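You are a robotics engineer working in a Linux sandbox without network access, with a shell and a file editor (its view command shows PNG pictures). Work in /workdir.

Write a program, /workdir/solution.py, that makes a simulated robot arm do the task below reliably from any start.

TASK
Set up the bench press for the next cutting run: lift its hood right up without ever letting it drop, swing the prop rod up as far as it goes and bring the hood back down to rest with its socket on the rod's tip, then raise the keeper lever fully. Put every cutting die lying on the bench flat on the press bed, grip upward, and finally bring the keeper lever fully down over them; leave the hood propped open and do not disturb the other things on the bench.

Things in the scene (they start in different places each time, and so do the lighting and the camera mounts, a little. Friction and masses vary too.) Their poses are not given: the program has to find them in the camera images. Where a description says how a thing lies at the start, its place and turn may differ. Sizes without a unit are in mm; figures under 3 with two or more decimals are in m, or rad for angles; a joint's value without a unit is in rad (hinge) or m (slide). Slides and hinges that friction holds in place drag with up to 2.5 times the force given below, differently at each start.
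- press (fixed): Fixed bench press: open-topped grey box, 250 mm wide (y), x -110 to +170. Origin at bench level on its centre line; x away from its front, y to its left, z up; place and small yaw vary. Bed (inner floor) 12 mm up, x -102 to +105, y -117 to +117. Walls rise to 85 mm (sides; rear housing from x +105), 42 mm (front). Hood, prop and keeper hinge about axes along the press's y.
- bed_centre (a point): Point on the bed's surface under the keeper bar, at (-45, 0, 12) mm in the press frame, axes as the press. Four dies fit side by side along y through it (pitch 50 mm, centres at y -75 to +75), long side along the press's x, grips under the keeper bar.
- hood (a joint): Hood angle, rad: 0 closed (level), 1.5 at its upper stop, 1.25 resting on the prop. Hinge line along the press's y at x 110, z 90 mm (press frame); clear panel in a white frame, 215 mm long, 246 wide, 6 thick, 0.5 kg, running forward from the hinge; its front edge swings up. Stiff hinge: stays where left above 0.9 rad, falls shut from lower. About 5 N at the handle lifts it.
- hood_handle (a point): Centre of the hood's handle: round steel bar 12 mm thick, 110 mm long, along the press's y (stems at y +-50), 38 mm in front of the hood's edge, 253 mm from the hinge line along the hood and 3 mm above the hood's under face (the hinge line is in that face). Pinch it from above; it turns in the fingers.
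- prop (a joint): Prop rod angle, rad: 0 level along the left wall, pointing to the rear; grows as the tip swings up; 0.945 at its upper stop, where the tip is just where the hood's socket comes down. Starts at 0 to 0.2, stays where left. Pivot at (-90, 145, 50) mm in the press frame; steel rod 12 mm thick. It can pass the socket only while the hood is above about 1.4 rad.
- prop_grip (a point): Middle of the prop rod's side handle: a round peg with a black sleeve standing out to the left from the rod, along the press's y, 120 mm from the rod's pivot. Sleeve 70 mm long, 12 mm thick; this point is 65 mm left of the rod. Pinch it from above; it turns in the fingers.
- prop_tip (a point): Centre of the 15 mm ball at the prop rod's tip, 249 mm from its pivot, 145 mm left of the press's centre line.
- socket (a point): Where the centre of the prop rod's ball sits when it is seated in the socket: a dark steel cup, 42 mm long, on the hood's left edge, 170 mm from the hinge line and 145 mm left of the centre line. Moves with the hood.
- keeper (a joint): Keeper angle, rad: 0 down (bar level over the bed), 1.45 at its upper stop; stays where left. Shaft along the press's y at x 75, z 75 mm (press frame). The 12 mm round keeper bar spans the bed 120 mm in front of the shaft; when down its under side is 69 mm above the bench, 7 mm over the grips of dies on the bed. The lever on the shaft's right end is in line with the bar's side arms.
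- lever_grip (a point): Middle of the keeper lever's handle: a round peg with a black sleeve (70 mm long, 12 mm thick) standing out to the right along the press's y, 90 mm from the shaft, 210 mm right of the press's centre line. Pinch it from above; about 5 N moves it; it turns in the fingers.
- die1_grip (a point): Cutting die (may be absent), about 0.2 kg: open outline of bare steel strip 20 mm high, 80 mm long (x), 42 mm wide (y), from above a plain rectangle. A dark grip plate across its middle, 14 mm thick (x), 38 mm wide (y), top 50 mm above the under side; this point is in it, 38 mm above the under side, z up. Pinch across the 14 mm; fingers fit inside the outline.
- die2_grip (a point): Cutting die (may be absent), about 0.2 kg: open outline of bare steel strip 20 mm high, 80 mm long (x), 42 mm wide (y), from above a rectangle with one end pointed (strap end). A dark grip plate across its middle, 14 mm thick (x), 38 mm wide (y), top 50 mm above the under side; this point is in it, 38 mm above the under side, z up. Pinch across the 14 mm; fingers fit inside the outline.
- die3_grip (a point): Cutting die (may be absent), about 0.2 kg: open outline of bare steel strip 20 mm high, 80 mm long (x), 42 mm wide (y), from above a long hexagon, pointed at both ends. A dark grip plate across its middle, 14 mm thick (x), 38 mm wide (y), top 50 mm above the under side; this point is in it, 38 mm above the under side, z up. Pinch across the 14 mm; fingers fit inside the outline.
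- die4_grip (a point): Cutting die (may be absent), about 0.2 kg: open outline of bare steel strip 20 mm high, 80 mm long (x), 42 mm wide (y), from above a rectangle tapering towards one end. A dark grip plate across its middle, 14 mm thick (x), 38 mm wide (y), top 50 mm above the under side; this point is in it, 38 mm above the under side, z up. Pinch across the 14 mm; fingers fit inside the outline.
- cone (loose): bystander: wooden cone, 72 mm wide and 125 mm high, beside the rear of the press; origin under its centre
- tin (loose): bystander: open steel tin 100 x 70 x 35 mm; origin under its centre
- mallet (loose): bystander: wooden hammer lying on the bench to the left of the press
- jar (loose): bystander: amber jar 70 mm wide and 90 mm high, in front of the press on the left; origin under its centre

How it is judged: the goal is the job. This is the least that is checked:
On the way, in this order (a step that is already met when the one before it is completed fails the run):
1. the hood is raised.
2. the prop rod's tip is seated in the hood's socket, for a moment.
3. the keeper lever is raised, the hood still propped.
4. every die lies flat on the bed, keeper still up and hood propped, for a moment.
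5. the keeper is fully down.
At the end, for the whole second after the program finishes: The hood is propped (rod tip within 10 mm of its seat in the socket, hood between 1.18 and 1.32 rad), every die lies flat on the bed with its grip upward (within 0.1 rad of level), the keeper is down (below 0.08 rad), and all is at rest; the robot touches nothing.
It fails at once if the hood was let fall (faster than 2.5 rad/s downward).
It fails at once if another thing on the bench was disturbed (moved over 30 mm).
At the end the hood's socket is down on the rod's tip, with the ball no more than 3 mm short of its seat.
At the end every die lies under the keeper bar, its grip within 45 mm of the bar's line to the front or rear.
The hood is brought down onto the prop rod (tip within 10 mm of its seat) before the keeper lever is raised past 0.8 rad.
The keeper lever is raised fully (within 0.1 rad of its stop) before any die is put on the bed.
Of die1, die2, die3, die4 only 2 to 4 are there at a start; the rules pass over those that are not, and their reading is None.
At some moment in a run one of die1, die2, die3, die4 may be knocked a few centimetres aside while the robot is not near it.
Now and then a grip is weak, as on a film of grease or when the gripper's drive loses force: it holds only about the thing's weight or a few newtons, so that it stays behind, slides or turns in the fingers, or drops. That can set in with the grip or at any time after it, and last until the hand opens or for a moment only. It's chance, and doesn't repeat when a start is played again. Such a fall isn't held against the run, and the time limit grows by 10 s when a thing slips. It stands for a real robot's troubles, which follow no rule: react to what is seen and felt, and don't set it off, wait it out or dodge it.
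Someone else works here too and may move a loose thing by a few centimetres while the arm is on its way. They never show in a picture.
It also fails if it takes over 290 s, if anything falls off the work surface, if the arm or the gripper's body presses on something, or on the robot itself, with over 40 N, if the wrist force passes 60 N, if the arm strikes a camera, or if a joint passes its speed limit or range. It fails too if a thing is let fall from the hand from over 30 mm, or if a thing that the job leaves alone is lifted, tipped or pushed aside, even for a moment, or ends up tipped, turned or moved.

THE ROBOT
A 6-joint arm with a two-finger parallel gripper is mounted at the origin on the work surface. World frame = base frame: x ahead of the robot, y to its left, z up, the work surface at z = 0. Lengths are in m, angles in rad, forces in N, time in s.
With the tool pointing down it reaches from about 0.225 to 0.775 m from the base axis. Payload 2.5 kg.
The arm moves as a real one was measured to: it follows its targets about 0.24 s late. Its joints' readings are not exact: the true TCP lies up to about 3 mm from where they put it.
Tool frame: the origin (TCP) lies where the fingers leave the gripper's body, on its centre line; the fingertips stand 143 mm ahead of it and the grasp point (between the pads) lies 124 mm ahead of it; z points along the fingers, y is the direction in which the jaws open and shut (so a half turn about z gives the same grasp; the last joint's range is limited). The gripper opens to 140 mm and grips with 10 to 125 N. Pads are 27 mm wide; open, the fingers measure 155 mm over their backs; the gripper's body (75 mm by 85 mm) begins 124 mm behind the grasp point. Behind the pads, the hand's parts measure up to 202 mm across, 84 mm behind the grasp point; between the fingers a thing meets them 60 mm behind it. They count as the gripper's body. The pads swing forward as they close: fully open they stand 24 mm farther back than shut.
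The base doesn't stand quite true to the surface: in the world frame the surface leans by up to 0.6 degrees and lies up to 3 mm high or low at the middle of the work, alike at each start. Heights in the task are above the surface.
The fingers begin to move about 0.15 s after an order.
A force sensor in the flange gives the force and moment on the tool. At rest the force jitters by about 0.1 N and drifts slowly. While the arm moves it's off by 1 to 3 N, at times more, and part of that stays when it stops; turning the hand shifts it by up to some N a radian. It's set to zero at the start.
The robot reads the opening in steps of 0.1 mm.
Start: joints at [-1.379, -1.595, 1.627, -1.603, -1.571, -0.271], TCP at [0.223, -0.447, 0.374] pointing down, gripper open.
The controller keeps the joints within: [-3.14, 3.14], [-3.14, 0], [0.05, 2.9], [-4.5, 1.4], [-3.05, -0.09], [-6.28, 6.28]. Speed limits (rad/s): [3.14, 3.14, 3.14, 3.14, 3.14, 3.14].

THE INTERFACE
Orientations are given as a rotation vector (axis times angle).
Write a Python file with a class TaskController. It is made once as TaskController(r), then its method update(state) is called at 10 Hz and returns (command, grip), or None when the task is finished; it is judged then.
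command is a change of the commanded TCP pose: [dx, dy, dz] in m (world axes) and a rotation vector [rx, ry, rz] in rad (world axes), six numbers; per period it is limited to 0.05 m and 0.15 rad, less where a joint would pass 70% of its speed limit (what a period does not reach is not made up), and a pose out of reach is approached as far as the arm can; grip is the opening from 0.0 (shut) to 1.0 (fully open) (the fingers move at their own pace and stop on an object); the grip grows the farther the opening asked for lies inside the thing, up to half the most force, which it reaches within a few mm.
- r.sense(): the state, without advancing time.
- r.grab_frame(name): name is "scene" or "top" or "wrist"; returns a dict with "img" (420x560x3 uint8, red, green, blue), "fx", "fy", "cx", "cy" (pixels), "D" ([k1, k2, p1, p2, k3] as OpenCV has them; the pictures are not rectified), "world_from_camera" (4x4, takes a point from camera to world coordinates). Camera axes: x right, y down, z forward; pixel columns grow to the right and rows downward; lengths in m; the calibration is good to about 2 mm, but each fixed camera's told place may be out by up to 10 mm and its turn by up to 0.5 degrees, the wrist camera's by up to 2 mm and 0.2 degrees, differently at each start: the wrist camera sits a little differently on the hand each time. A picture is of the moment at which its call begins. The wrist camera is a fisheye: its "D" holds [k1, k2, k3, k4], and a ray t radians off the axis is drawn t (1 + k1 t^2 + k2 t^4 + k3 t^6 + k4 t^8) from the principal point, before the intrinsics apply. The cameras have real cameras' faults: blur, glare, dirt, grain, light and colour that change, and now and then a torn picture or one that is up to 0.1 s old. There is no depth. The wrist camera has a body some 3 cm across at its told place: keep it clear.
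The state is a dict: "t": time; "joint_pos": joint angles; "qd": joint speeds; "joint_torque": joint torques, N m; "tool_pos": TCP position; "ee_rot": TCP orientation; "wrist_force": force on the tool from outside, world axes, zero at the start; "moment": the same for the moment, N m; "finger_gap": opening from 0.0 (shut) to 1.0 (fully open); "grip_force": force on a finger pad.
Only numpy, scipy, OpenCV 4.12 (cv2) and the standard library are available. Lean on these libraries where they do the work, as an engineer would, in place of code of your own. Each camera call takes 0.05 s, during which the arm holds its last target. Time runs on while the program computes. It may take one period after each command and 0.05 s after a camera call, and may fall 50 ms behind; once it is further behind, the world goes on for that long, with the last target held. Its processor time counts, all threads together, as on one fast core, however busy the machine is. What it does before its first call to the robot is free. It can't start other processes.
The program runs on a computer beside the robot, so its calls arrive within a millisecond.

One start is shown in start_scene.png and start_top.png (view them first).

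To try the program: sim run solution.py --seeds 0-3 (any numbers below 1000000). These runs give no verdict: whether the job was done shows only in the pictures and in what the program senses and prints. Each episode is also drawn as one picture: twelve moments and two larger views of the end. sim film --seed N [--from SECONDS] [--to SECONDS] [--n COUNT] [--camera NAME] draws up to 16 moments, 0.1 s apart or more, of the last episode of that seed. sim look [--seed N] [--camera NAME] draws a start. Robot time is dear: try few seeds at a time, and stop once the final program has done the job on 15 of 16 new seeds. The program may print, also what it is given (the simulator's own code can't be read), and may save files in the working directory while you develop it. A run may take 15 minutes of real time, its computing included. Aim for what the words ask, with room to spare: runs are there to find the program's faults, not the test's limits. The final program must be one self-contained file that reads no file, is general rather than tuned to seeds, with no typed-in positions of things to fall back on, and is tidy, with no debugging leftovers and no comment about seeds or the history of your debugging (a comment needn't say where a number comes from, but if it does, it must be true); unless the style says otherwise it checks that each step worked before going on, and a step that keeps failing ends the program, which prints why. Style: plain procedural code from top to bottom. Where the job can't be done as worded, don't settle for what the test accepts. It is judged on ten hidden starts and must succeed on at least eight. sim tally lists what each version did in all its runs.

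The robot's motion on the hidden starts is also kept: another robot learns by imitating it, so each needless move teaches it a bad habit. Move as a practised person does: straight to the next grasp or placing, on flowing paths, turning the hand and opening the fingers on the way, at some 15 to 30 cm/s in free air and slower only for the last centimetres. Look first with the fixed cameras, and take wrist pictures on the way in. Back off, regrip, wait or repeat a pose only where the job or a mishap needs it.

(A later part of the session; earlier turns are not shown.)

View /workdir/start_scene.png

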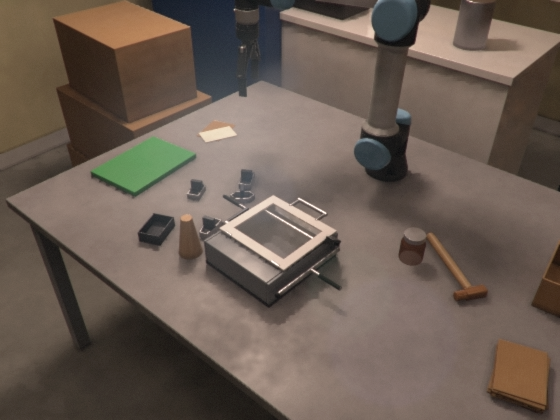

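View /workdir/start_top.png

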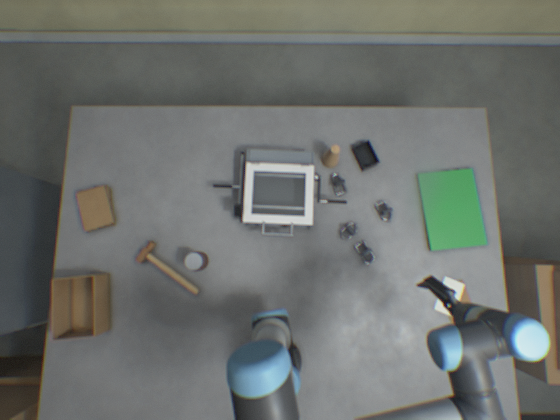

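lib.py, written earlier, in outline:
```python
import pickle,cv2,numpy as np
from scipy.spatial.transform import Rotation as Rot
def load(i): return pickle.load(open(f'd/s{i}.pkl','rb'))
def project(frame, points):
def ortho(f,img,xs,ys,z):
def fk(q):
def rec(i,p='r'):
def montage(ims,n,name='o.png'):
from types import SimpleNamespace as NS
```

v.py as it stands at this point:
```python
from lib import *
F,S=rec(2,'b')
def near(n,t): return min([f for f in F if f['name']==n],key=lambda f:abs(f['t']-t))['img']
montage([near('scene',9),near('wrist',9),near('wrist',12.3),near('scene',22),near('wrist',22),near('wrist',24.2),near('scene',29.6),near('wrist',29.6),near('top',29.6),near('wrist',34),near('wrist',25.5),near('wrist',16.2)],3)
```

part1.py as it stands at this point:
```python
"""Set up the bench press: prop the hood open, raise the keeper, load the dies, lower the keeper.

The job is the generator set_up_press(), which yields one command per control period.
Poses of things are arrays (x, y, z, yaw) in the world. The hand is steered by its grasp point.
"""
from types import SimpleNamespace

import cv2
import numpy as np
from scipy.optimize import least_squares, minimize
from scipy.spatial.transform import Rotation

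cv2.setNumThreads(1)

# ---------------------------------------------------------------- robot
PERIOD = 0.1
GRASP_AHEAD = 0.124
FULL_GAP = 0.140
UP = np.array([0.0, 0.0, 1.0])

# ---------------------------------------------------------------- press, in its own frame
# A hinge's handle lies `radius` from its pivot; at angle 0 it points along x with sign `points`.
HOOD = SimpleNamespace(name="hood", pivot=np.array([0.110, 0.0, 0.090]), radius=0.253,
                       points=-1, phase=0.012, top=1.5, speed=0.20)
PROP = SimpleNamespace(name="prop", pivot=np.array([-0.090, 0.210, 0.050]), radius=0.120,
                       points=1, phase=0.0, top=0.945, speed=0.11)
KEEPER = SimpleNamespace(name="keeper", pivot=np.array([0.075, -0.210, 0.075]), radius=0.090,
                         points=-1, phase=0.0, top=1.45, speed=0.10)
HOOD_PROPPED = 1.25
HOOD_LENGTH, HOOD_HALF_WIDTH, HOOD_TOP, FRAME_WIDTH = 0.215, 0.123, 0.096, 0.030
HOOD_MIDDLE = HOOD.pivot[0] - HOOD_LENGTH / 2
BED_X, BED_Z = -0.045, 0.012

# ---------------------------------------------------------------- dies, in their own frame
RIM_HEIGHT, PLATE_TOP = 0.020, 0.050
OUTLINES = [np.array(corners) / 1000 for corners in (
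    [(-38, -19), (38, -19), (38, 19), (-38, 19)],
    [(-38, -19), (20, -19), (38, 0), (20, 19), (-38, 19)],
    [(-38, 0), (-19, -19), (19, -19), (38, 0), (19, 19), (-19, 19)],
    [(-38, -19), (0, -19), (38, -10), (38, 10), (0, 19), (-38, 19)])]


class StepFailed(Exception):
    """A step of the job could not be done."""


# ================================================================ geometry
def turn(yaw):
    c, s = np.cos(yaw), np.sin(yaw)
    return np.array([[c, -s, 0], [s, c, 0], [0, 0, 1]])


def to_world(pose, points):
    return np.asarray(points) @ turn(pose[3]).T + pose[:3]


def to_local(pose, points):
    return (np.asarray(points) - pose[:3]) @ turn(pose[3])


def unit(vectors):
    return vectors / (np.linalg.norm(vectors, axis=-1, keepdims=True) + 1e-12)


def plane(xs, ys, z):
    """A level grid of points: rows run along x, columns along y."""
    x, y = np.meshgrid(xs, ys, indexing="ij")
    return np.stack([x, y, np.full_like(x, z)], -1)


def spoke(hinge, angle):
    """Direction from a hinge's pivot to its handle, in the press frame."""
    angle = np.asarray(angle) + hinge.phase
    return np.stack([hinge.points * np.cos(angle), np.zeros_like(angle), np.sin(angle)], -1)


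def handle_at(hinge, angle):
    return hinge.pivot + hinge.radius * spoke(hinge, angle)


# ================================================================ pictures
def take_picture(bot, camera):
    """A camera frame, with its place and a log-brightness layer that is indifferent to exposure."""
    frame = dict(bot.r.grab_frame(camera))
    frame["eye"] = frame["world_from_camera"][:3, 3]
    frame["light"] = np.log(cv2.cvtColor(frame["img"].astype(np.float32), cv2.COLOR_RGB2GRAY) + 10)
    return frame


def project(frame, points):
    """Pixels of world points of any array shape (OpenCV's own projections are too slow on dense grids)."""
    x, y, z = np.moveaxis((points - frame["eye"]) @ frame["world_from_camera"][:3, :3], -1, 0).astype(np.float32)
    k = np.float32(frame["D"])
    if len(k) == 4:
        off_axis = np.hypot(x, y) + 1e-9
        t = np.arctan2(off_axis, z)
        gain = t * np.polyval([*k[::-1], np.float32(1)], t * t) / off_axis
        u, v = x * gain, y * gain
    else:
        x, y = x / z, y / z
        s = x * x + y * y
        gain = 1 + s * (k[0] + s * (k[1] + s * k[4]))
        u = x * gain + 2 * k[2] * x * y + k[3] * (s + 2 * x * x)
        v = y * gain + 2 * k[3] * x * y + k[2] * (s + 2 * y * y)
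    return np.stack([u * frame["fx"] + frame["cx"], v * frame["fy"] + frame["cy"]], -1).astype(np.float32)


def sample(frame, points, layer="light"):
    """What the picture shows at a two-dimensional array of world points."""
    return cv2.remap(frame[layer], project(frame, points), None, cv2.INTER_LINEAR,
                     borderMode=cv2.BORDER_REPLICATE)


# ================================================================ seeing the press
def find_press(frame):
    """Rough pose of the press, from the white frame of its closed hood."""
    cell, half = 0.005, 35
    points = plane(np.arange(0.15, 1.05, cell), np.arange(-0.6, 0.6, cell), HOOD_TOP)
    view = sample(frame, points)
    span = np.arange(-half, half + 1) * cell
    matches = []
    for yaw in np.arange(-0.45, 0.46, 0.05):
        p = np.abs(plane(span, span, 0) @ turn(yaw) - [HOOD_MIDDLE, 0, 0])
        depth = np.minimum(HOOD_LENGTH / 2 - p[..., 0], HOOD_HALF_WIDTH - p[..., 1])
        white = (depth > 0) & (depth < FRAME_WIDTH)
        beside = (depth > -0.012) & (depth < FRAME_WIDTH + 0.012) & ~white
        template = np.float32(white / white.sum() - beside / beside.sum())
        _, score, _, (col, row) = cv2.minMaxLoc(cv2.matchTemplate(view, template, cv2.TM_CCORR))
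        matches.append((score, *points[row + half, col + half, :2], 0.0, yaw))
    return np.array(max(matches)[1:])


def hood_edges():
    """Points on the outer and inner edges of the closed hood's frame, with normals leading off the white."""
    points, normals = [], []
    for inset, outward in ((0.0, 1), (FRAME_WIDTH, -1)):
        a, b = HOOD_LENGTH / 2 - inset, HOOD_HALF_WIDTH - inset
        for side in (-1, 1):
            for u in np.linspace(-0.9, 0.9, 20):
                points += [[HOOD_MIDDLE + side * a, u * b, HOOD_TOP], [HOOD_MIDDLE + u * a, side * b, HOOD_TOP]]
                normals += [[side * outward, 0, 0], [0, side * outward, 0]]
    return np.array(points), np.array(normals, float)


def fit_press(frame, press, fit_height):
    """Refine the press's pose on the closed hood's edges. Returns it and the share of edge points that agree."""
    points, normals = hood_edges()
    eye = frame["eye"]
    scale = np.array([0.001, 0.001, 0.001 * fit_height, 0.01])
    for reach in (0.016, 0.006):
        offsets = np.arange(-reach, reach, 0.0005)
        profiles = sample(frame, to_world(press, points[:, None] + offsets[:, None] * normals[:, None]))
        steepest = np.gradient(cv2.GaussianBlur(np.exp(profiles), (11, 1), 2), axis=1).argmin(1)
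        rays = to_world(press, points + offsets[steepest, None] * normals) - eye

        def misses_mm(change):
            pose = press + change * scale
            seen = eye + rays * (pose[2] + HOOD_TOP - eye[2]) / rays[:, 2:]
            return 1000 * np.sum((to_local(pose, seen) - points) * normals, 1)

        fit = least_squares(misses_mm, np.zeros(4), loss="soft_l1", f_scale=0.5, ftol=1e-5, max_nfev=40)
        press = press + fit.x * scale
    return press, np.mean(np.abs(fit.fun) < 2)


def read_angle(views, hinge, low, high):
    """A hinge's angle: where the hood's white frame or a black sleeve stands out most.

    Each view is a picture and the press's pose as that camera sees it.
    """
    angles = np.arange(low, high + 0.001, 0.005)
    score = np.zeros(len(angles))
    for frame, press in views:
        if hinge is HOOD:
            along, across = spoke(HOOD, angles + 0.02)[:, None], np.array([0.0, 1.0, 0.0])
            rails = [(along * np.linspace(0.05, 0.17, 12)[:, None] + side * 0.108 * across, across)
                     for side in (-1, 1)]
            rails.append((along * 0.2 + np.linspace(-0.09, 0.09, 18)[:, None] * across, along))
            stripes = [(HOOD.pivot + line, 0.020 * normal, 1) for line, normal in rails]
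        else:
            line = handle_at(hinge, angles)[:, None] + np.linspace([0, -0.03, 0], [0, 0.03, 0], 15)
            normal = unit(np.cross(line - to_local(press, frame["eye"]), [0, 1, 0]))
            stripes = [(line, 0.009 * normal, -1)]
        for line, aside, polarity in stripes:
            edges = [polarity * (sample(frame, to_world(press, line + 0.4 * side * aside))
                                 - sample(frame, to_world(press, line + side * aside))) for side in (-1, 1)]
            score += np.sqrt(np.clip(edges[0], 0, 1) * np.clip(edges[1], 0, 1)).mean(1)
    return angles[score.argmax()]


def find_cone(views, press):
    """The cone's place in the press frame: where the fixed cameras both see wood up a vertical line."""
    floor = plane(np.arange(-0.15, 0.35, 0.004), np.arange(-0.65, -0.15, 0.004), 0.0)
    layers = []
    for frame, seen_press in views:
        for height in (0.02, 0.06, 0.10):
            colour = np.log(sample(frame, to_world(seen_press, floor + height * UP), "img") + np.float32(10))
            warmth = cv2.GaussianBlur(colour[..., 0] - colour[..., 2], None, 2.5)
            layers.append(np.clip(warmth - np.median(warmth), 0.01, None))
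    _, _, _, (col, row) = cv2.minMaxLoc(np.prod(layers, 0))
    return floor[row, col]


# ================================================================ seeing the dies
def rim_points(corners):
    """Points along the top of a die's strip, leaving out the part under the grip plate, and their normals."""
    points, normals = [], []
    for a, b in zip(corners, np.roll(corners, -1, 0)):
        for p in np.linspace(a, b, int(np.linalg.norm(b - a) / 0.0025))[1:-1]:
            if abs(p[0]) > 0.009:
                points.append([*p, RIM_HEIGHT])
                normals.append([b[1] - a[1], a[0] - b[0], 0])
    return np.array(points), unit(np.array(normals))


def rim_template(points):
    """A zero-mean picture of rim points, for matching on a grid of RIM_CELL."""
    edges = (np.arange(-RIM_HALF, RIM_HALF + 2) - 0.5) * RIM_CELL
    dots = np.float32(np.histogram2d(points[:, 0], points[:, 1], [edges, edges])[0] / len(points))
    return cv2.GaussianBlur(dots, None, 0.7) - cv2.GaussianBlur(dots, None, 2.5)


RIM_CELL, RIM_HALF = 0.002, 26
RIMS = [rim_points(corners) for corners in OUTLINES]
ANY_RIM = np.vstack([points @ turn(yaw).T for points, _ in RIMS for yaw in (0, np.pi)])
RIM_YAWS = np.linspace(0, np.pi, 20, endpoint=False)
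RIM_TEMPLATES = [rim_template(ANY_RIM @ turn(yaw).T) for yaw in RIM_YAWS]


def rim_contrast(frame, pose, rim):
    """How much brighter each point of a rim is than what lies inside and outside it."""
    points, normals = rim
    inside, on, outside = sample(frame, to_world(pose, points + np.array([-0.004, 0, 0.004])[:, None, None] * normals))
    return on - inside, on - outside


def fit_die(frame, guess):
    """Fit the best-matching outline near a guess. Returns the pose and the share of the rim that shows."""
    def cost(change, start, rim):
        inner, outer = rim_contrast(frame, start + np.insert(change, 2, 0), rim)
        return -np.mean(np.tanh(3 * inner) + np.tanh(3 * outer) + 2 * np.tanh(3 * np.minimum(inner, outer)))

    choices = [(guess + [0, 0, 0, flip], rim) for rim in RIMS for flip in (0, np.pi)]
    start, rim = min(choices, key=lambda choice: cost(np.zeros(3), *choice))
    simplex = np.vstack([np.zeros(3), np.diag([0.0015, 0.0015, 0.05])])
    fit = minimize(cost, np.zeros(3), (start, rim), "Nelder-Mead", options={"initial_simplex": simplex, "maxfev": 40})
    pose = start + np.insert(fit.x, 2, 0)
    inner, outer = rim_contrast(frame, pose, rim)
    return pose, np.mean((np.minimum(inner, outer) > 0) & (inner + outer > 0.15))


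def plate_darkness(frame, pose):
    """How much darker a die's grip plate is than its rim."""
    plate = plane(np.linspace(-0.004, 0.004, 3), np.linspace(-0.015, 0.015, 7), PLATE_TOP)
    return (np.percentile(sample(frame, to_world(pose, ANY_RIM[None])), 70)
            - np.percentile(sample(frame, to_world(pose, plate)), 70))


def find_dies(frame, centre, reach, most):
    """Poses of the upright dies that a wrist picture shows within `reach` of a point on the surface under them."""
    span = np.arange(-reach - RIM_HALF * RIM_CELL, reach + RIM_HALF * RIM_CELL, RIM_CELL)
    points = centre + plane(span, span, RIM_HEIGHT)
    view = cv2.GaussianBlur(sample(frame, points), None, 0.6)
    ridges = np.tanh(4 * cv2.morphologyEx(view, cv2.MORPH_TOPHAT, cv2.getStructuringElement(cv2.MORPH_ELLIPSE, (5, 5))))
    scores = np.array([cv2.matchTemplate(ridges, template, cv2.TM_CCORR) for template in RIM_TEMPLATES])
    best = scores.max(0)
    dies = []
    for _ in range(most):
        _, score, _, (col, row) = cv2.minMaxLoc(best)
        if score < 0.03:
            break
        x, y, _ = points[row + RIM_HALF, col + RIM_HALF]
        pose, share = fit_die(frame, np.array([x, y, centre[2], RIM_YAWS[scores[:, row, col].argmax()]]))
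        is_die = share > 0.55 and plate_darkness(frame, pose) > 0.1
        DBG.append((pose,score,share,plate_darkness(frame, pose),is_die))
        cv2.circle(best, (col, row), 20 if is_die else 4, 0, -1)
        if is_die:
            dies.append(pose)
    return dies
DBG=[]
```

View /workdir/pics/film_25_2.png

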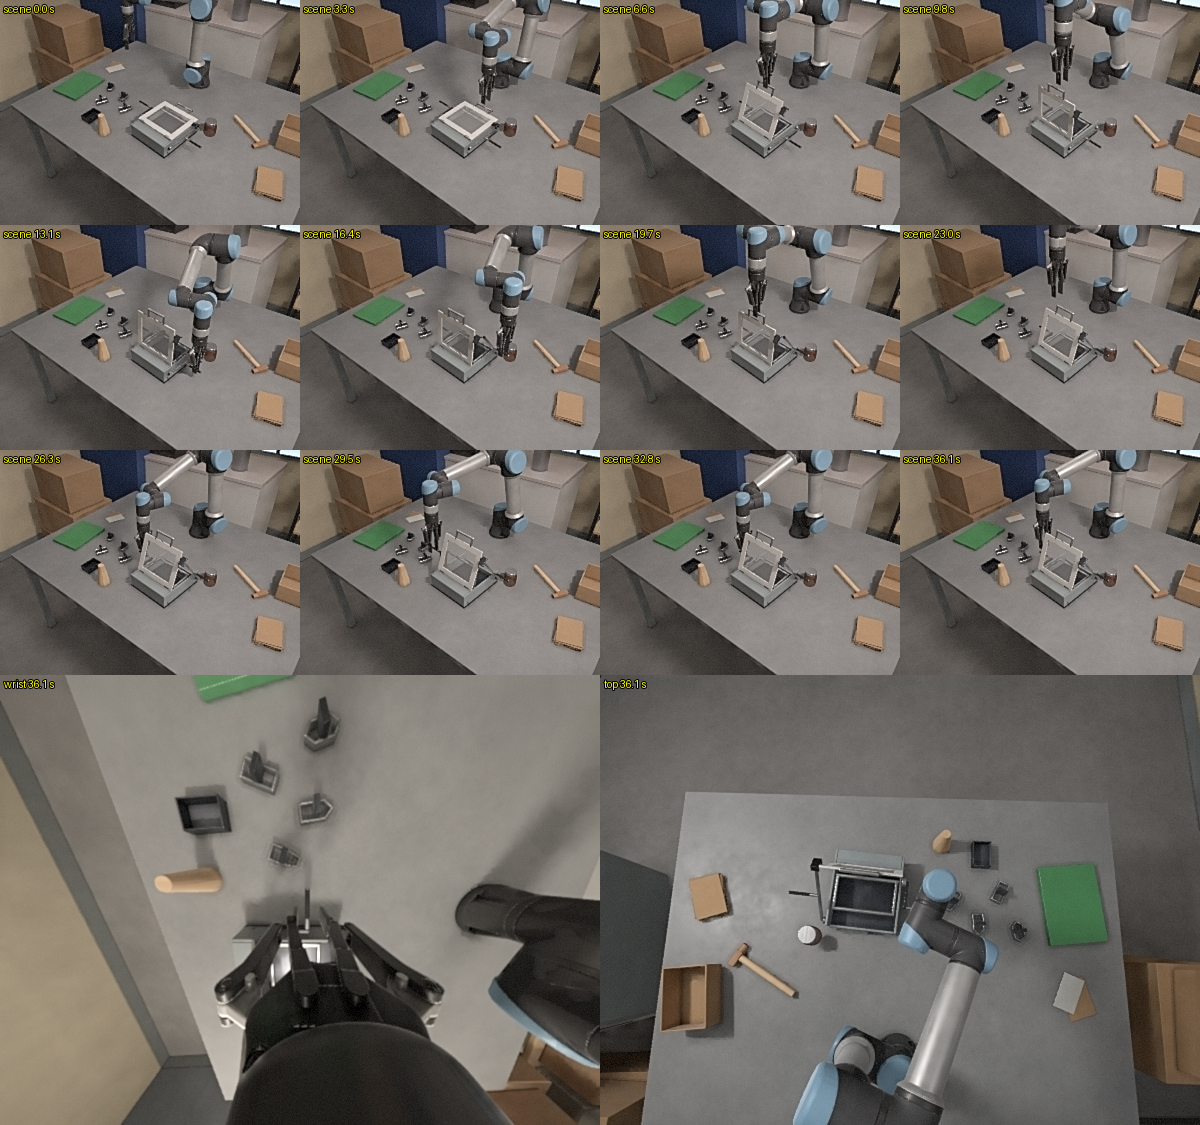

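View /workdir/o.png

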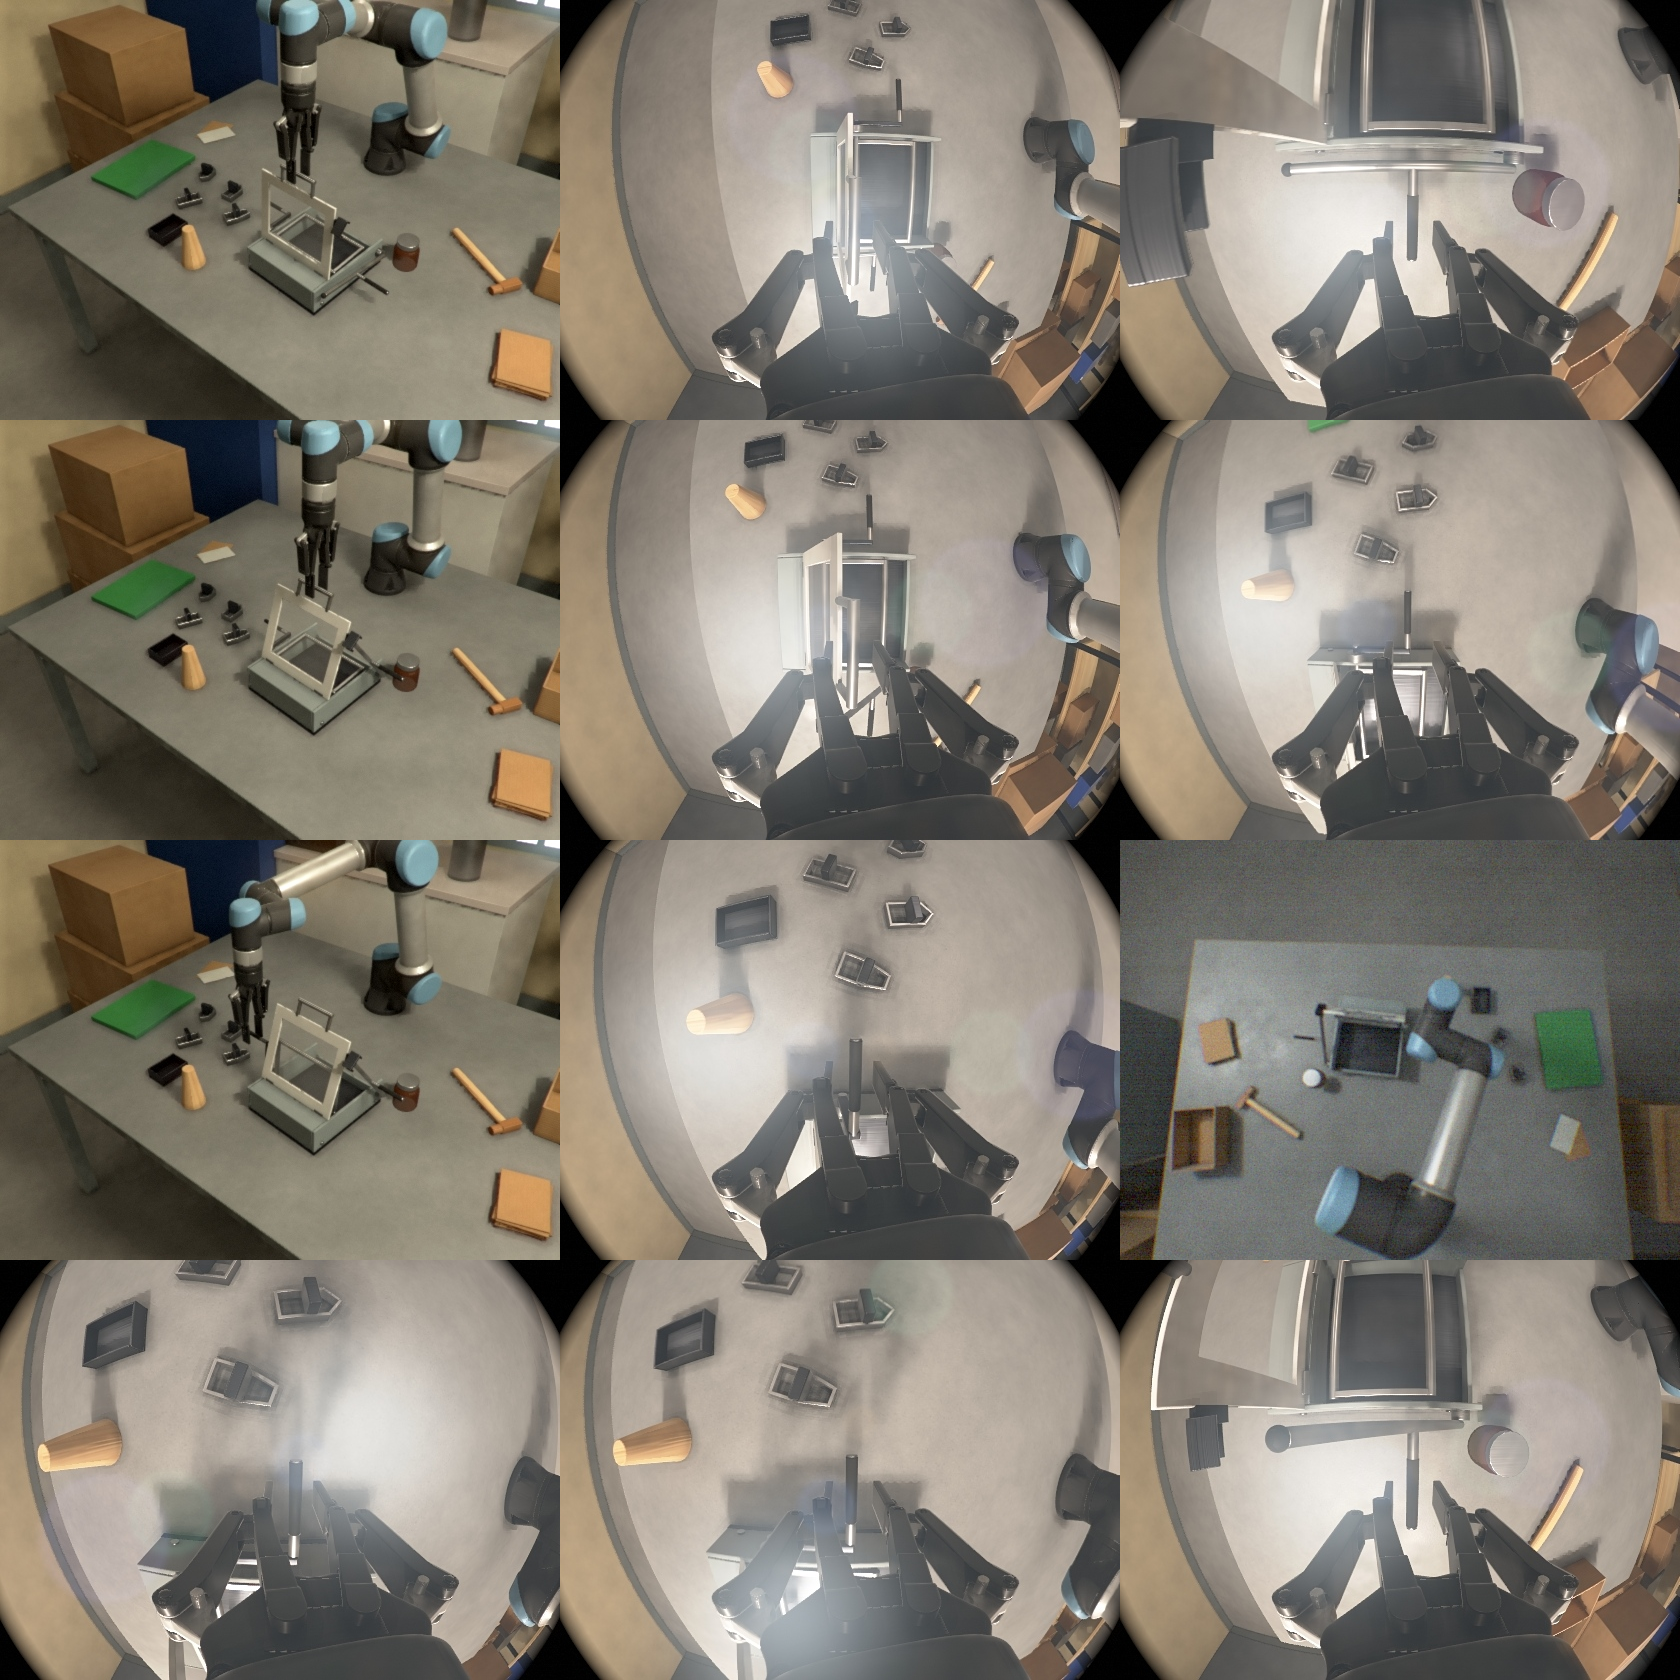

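```bash
cd /workdir; python3 - <<'E'
s=open('part1.py').read()
a=s.index('def rim_contrast');b=s.index('def plate_darkness')
s=s[:a]+'''def rim_probes(frame, pose, rim):
    """Points inside, on and outside a rim, in the die's frame, where the grip plate does not hide it."""
    points, normals = rim
    rays = to_local(pose, frame["eye"]) - points
    passing = points + rays / rays[:, 2:] * np.linspace(0, PLATE_TOP - RIM_HEIGHT, 5)[:, None, None]
    shown = ~np.any((np.abs(passing[..., 0]) < 0.008) & (np.abs(passing[..., 1]) < 0.020), 0)
    return points[shown] + np.array([-0.004, 0, 0.004])[:, None, None] * normals[shown]


def rim_score(inside, on, outside):
    """How well brightnesses at rim probes fit a bright line on a darker ground."""
    inner, outer = np.tanh(3 * (on - inside)), np.tanh(3 * (on - outside))
    return np.mean(inner + outer + 2 * np.minimum(inner, outer), -1)


def fit_die(frame, guess):
    """Fit the best-matching outline near a guess. Returns the pose and the share of the rim that shows."""
    shifts = plane(*[np.arange(-2, 3) * 0.002] * 2, 0).reshape(-1, 1, 3)
    trials = []
    for rim, flip in RIM_CHOICES:
        pose = guess + [0, 0, 0, flip]
        probes = rim_probes(frame, pose, rim)
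        points = (to_world(pose, probes)[:, None] + shifts).reshape(3 * len(shifts), -1, 3)
        scores = rim_score(*sample(frame, points).reshape(3, len(shifts), -1))
        trials.append((scores.max(), pose + [*shifts[scores.argmax(), 0], 0], probes))
    _, start, probes = max(trials, key=lambda trial: trial[0])

    def brightness(change):
        return sample(frame, to_world(start + [change[0], change[1], 0, change[2]], probes))

    simplex = np.vstack([np.zeros(3), np.diag([0.001, 0.001, 0.06])])
    fit = minimize(lambda change: -rim_score(*brightness(change)), np.zeros(3), method="Nelder-Mead",
                   options={"initial_simplex": simplex, "maxfev": 35})
    inside, on, outside = brightness(fit.x)
    share = np.mean((on > np.maximum(inside, outside) - 0.03) & (2 * on - inside - outside > 0.15))
    return start + np.insert(fit.x, 2, 0), share


'''+s[b:]
s=s.replace("ANY_RIM =","RIM_CHOICES = [(rim, 0.0) for rim in RIMS] + [(RIMS[1], np.pi), (RIMS[3], np.pi)]\nANY_RIM =")
open('part1.py','w').write(s)
E
cat > v.py <<'E'
from lib import *
from part1 import *
import time
for s,pf in ((0,'a'),(1,'a'),(6,'a'),(2,'b')):
    F,S=rec(s,pf);W=[prep(f) for f in F if f['name']=='wrist'][::2];A=[];t=time.time()
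    for f in W:
        DBG.clear();find_dies(f,np.array([.48,-.3,0]),.22,7);A.append(list(DBG))
    print(s,(time.time()-t)/len(W))
    T=[]
    for c in sorted([c for a in A for c in a],key=lambda c:-c[2]):
        if c[2]>.8 and all(np.linalg.norm(c[0][:2]-q[:2])>.05 for q in T):T.append(c[0])
    for q in T:
        M=[[c for c in a if np.linalg.norm(c[0][:2]-q[:2])<.008] for a in A]
        P=np.array([m[0][0] for m in M if m and m[0][2]>.65]);P[:,3]=(P[:,3]-q[3]+1.57)%np.pi-1.57
        print(q,P.std(0),'plate',np.percentile([m[0][3] for m in M if m and m[0][2]>.65],[0,10,50]));print('   ',' '.join('%2d'%(m[0][2]*99) if m else ' .' for m in M))
    print('false',sorted([(round(float(c[2]),2),round(float(c[3]),2),round(1000*min(np.linalg.norm(c[0][:2]-q[:2]) for q in T))) for a in A for c in a if all(np.linalg.norm(c[0][:2]-q[:2])>.008 for q in T)])[::-1][:16])
E
python3 v.py
```

```text
0 0.06149473644438244
[ 0.4033 -0.2565  0.      3.0638] [0.0005 0.0011 0.     0.006 ] plate [0.1973 0.2699 0.3994]
    84 88 99 99 99 99 99 99 99 99 99 99 99 99 99 95 97 95 93 92 95 99 95 95 99 99 99 99 99 99 99 99 88  .  .  .  .  .  . 83 99 99
[ 0.5228 -0.1562  0.      0.5792] [0.0003 0.0009 0.     0.0281] plate [0.2783 0.3396 0.4712]
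     . 88 99 89 91 95 83 84 59 96 94 89 78 81 71 83 90 92 94 96 92 83 85 96 94 96 96 99 91 93  .  .  .  .  .  .  .  .  . 60 55  .
[ 0.6156 -0.2962  0.      2.079 ] [0.0009 0.0011 0.     0.0167] plate [0.315  0.3346 0.4432]
    63 64 69 91 88 96 99 99 97 95 85 82  . 73 72  .  .  . 69 72 75  .  . 83 89 83 95 97 99 99 97 99 99 96 90 78  .  . 58 72 74 99
[ 0.4965 -0.3524  0.      1.6773] [0.0016 0.0013 0.     0.052 ] plate [0.292  0.3139 0.4311]
    59 60 64 63 63 59 68 63 61 61 67 87  .  . 64 53  .  .  .  .  . 56 56  . 65 77 73 71 73 69 71 71 68  . 91  . 95 77 80 99 99 99
false [(0.78, 0.4, 112), (0.72, 0.23, 34), (0.71, 0.0, 26), (0.69, 0.25, 11), (0.62, 0.0, 63), (0.6, 0.5, 15), (0.6, 0.05, 43), (0.6, 0.03, 44), (0.6, 0.02, 44), (0.59, 0.44, 8), (0.59, 0.25, 28), (0.58, 0.17, 178), (0.58, 0.05, 44), (0.58, 0.02, 44), (0.58, 0.01, 45), (0.57, 0.36, 29)]
1 0.062310712678091865
[ 0.5216 -0.4287  0.      3.392 ] [0.0006 0.0016 0.     0.0083] plate [0.3238 0.3573 0.4707]
    75 99 99 99 99 99 97 97 97 92 95  .  .  .  .  .  .  .  .  .  .  .  .  .  . 62 85 99 97 99 99 97 99 99 99 99 99 99 99 99 99 99
[ 0.3466 -0.2852  0.      0.2059] [0.001  0.0012 0.     0.0375] plate [-0.129   0.3342  0.4576]
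    49 44 99 93 93 99 99 99 99 99 97 99 89 88 93 58 97 93 97 97 93 68 85 93 72 74 74 79 99 97 99 97 93 59 51  . 70 67 97 99 99 96
[ 0.4559 -0.1857  0.      0.8924] [0.0006 0.0011 0.     0.0206] plate [0.3469 0.4165 0.5073]
    93 85 89 89 91 99 99 99 99 99 99 99 99 99 99 99 99 99 99 99 99 97 99 99 99 99 99 99 96 69 82 64 65 55  . 62 72  . 55  .  . 65
[ 0.6102 -0.3271  0.      0.3715] [0.0005 0.0015 0.     0.0146] plate [0.2972 0.3372 0.4203]
     .  . 94  . 91 92 96 93 91 91 94 82 80  .  .  .  .  .  .  .  .  . 66 80 82 84 89 94 96 96 96 96 96 99 99 93 89 91 99 96 99 96
false [(0.72, 0.23, 19), (0.71, 0.06, 87), (0.7, 0.1, 84), (0.7, 0.1, 73), (0.7, 0.09, 63), (0.68, 0.53, 89), (0.68, 0.34, 26), (0.68, 0.14, 178), (0.68, 0.12, 22), (0.68, 0.08, 14), (0.67, 0.59, 17), (0.67, 0.53, 104), (0.65, 0.45, 123), (0.64, 0.45, 35), (0.64, 0.02, 42), (0.62, -0.0, 49)]
6 0.059119033813476565
[ 0.4697 -0.2745  0.      2.8316] [0.0008 0.0014 0.     0.0262] plate [0.3235 0.3742 0.6111]
    90 93 93 93 93 88 85 91 91 88 85 84 76 78  .  .  .  .  .  .  .  .  . 68 82 84 88 88 91 96 94 97 99 94 94 89 90 75 74 63 55 52 55 97 99
[ 0.6049 -0.3019  0.      5.8557] [0.001  0.0014 0.     0.0401] plate [0.2994 0.3985 0.5249]
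    80 82 69 63 78 76 88 81 72 79 58 77 65 59  .  .  .  .  .  .  .  .  .  . 58 66 74 76 85 79 90 78 86 88 85 88 90 97 92 68 54  . 69 69 78
[ 0.5135 -0.1837  0.      1.6232] [0. 0. 0. 0.] plate [0.2475 0.2475 0.2475]
     .  .  .  .  .  .  .  .  .  .  .  .  .  .  .  .  .  .  .  .  .  .  .  .  .  .  .  .  .  .  .  .  .  .  .  .  .  .  . 81  .  .  .  .  .
false [(0.77, 0.31, 48), (0.74, 0.21, 58), (0.71, 0.31, 21), (0.7, 0.31, 82), (0.7, 0.23, 200), (0.69, 0.25, 80), (0.69, 0.18, 111), (0.69, 0.17, 153), (0.67, 0.39, 44), (0.67, 0.28, 157), (0.65, -0.03, 46), (0.65, -0.36, 42), (0.64, 0.26, 166), (0.63, -0.07, 50), (0.6, 0.24, 188), (0.6, 0.06, 188)]
2 0.058687316046820745
[ 0.5503 -0.1985  0.      2.6866] [0.0009 0.0012 0.     0.0058] plate [0.3919 0.3987 0.4717]
    97 95 95  .  .  .  . 99 99 99 99 99 99 99 99 99 99 99
[ 0.4617 -0.2964  0.      3.1929] [0.0006 0.0005 0.     0.0049] plate [0.3483 0.3938 0.4702]
     .  .  .  .  .  .  . 95 99 99 99 99 99 99 99 99 99 99
[ 0.5847 -0.3805  0.      2.682 ] [0.0005 0.0007 0.     0.0033] plate [0.4391 0.4468 0.4907]
     .  .  .  .  .  .  . 56 94 97 95 95 99 89 89 86 99 92
[ 0.4374 -0.4445  0.      0.2176] [0. 0. 0. 0.] plate [0.4257 0.4257 0.4257]
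    31  .  .  .  .  .  .  . 60 89  .  .  .  .  .  .  .  .
false [(0.69, 0.17, 18), (0.63, 0.21, 75), (0.63, 0.18, 35), (0.62, 0.07, 143), (0.56, 0.1, 47), (0.56, 0.1, 45), (0.56, 0.1, 45), (0.56, 0.09, 45), (0.54, 0.09, 45), (0.53, 0.07, 45), (0.53, 0.01, 52), (0.51, 0.06, 45), (0.49, 0.07, 45), (0.47, 0.1, 157), (0.47, 0.1, 141), (0.47, 0.09, 162)]
```

```bash
cd /workdir; python3 - <<'E'
s=open('part1.py').read()
s=s.replace('''    best = scores.max(0)
''','''    best = scores.max(0) * in_wrist_view(frame, points[RIM_HALF:-RIM_HALF, RIM_HALF:-RIM_HALF])
''')
s=s.replace('''# ================================================================ seeing the press''','''def in_wrist_view(frame, points):
    """Whether points lie inside a wrist picture and clear of the wedge that the hand fills at its bottom."""
    u, v = np.moveaxis(project(frame, points), -1, 0)
    return (v > 12) & (np.abs(u - frame["cx"]) < 230) & (v < 222 + np.maximum(np.abs(u - 295) - 75, 0))


# ================================================================ seeing the press''')
open('part1.py','w').write(s)
E
python3 v.py
cat > v2.py <<'E'
from lib import *
from part1 import *
ims=[]
for i in range(20):
    d=load(i);V=[]
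    for n in('top','scene'):
        f=prep(d[n][0]);V.append((f,fit_press(f,find_press(f),False)[0]))
    floor=plane(np.arange(.36,-.4,-.004),np.arange(-.08,-.8,-.004),0.)
    L=[]
    for f,p in V:
        l=[]
        for h in (.015,.03,.042):
            v=sample(f,to_world(p,floor+h*UP));v=cv2.GaussianBlur(v,None,1.2)
            bg=cv2.medianBlur(np.uint8((v-2.3)*75),41)/75+2.3
            l.append(np.clip(bg-v,0,1))
        L.append(l)
    top=cv2.GaussianBlur(L[0][0],None,3);sc=np.min(L[1],0)
    ims.append(cv2.resize(np.uint8(np.clip(np.dstack([top*500,sc*300,np.sqrt(top*sc)*0]),0,255)),None,fx=2,fy=2))
montage(ims,5)
E
python3 v2.py
```

View /workdir/o.png

```text
0 0.06402506147112165
[ 0.4033 -0.2565  0.      3.0638] [0.0005 0.0011 0.     0.0056] plate [0.1973 0.2869 0.4134]
    84 88 99 99 99 99 99 99 99 99 99 99 99 99 99 95 97 95 93 92 95 99 95 95 99 99 99 99 99 99 99 99  .  .  .  .  .  .  . 83 99 99
[ 0.5228 -0.1562  0.      0.5792] [0.0003 0.0008 0.     0.0276] plate [0.2783 0.3392 0.4689]
     . 88 99 89 91 95 83 84 59 96 94 89 78 81 71 83 90 92 94 96 92 83 85 96 94 96 96 99  .  .  .  .  .  .  .  .  .  .  .  .  .  .
[ 0.6156 -0.2962  0.      2.079 ] [0.0009 0.0011 0.     0.0156] plate [0.315  0.3329 0.4426]
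    63 64 69 91 88 96 99 99 97 95 85 82  . 73 72  .  .  . 69 72 75 72  . 83 89 83 95 97 99 99 97 99 99 96 90  .  .  .  .  . 74 99
[ 0.4965 -0.3524  0.      1.6773] [0.0016 0.0012 0.     0.0529] plate [0.292  0.3156 0.3966]
    59 60 64 63 63 59 68 63 61 61 67 87  .  .  .  .  .  .  .  .  .  .  .  . 65 77 73 71 73 69 71 71 68 88 91 78 95 77 80 99 99 99
false [(0.7, 0.55, 16), (0.63, -0.02, 26), (0.6, 0.5, 15), (0.6, 0.05, 43), (0.6, 0.03, 44), (0.6, 0.02, 44), (0.6, 0.0, 44), (0.59, 0.44, 8), (0.58, 0.05, 44), (0.58, 0.02, 44), (0.58, 0.01, 45), (0.58, -0.0, 48), (0.56, 0.05, 44), (0.54, 0.08, 46), (0.54, 0.05, 44), (0.54, 0.05, 44)]
1 0.06389963626861572
[ 0.5216 -0.4287  0.      3.392 ] [0.0005 0.0014 0.     0.0085] plate [0.3238 0.3561 0.47  ]
    75 99 99 99 99 99 97 97 97 92  .  .  .  .  .  .  .  .  .  .  .  .  .  .  .  . 85 99 97 99 99 97 99 99 99 99 99 99 99 99 99 99
[ 0.3466 -0.2852  0.      0.2059] [0.0009 0.0011 0.     0.0345] plate [0.3253 0.3592 0.4624]
    49 44 99 93 93 99 99 99 99 99 97 99 89 88 93 58 97 93 97 97 93 68 85 93 72 74 74 79 99 97 99 97 93  .  .  .  .  . 97 99 99 96
[ 0.4559 -0.1857  0.      0.8924] [0.0005 0.0011 0.     0.0127] plate [0.3469 0.4018 0.504 ]
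    93 85 89 89 91 99 99 99 99 99 99 99 99 99 99 99 99 99 99 99 99 97 99 99 99 99 99 99 96 69  .  .  .  .  .  .  .  .  .  .  .  .
[ 0.6102 -0.3271  0.      0.3715] [0.0005 0.0016 0.     0.0111] plate [0.2972 0.3357 0.4186]
     .  . 94  . 91 92 96 93 91 91 94 82 80  .  .  .  .  .  .  .  .  .  . 80 82 84 89 94 96 96 96 96 96 99 99 93 89 82 99 96 99 96
false [(0.64, 0.02, 42), (0.64, -0.0, 49), (0.64, 0.0, 49), (0.64, -0.01, 47), (0.62, 0.0, 49), (0.62, -0.0, 49), (0.62, -0.0, 49), (0.62, -0.01, 48), (0.61, -0.0, 49), (0.61, 0.0, 48), (0.6, 0.02, 42), (0.59, -0.0, 45), (0.59, -0.0, 41), (0.59, -0.02, 47), (0.58, -0.02, 44), (0.56, 0.03, 45)]
6 0.06376985443962944
[ 0.4697 -0.2745  0.      2.8316] [0.0008 0.0017 0.     0.0194] plate [0.3235 0.3586 0.5944]
    90 93 93 93 93 88 85 91 91 88 85 84 76 73  .  .  .  .  .  .  .  .  .  . 82 84 88 88 91 96 94 97 99 94 94 89  .  .  .  .  .  .  . 97 99
[ 0.6049 -0.3019  0.      5.8557] [0.001  0.0016 0.     0.0355] plate [0.2994 0.3945 0.526 ]
    80 82 69 63 78 76 88 81 72 79 58 77 65 67  .  .  .  .  .  .  .  .  .  . 58 66 74 76 85 79 90 78 86 88 85 88 90 97 92  .  .  .  . 69 78
false [(0.55, 0.03, 47), (0.54, 0.03, 47), (0.54, 0.02, 45), (0.52, 0.02, 207), (0.52, 0.01, 222), (0.51, 0.58, 11), (0.51, -0.01, 222), (0.51, -0.01, 206), (0.51, -0.07, 145), (0.5, 0.03, 217), (0.5, 0.03, 217), (0.5, -0.0, 215), (0.5, 0.0, 25), (0.49, 0.05, 205), (0.49, 0.01, 222), (0.49, 0.0, 222)]
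2 0.052609231736924916
[ 0.5503 -0.1985  0.      2.6866] [0.0009 0.0012 0.     0.0058] plate [0.3919 0.3987 0.4717]
    97 95 95  .  .  .  . 99 99 99 99 99 99 99 99 99 99 99
[ 0.4617 -0.2964  0.      3.1929] [0.0006 0.0005 0.     0.0049] plate [0.3483 0.3938 0.4702]
     .  .  .  .  .  .  . 95 99 99 99 99 99 99 99 99 99 99
[ 0.5847 -0.3805  0.      2.682 ] [0.0005 0.0007 0.     0.0033] plate [0.4391 0.4468 0.4907]
     .  .  .  .  .  .  .  . 94 97 95 95 99 89 89 86 99 92
[ 0.4374 -0.4445  0.      0.2176] [0. 0. 0. 0.] plate [0.4257 0.4257 0.4257]
     .  .  .  .  .  .  .  . 60 89  .  .  .  .  .  .  .  .
false [(0.56, 0.1, 47), (0.56, 0.1, 45), (0.56, 0.1, 45), (0.56, 0.09, 45), (0.54, 0.09, 45), (0.53, 0.07, 45), (0.53, 0.01, 52), (0.51, 0.06, 45), (0.5, -0.01, 53), (0.49, 0.07, 45), (0.49, 0.07, 45), (0.47, 0.05, 44), (0.46, 0.15, 50), (0.46, 0.08, 45), (0.46, -0.0, 53), (0.45, 0.01, 51)]
```

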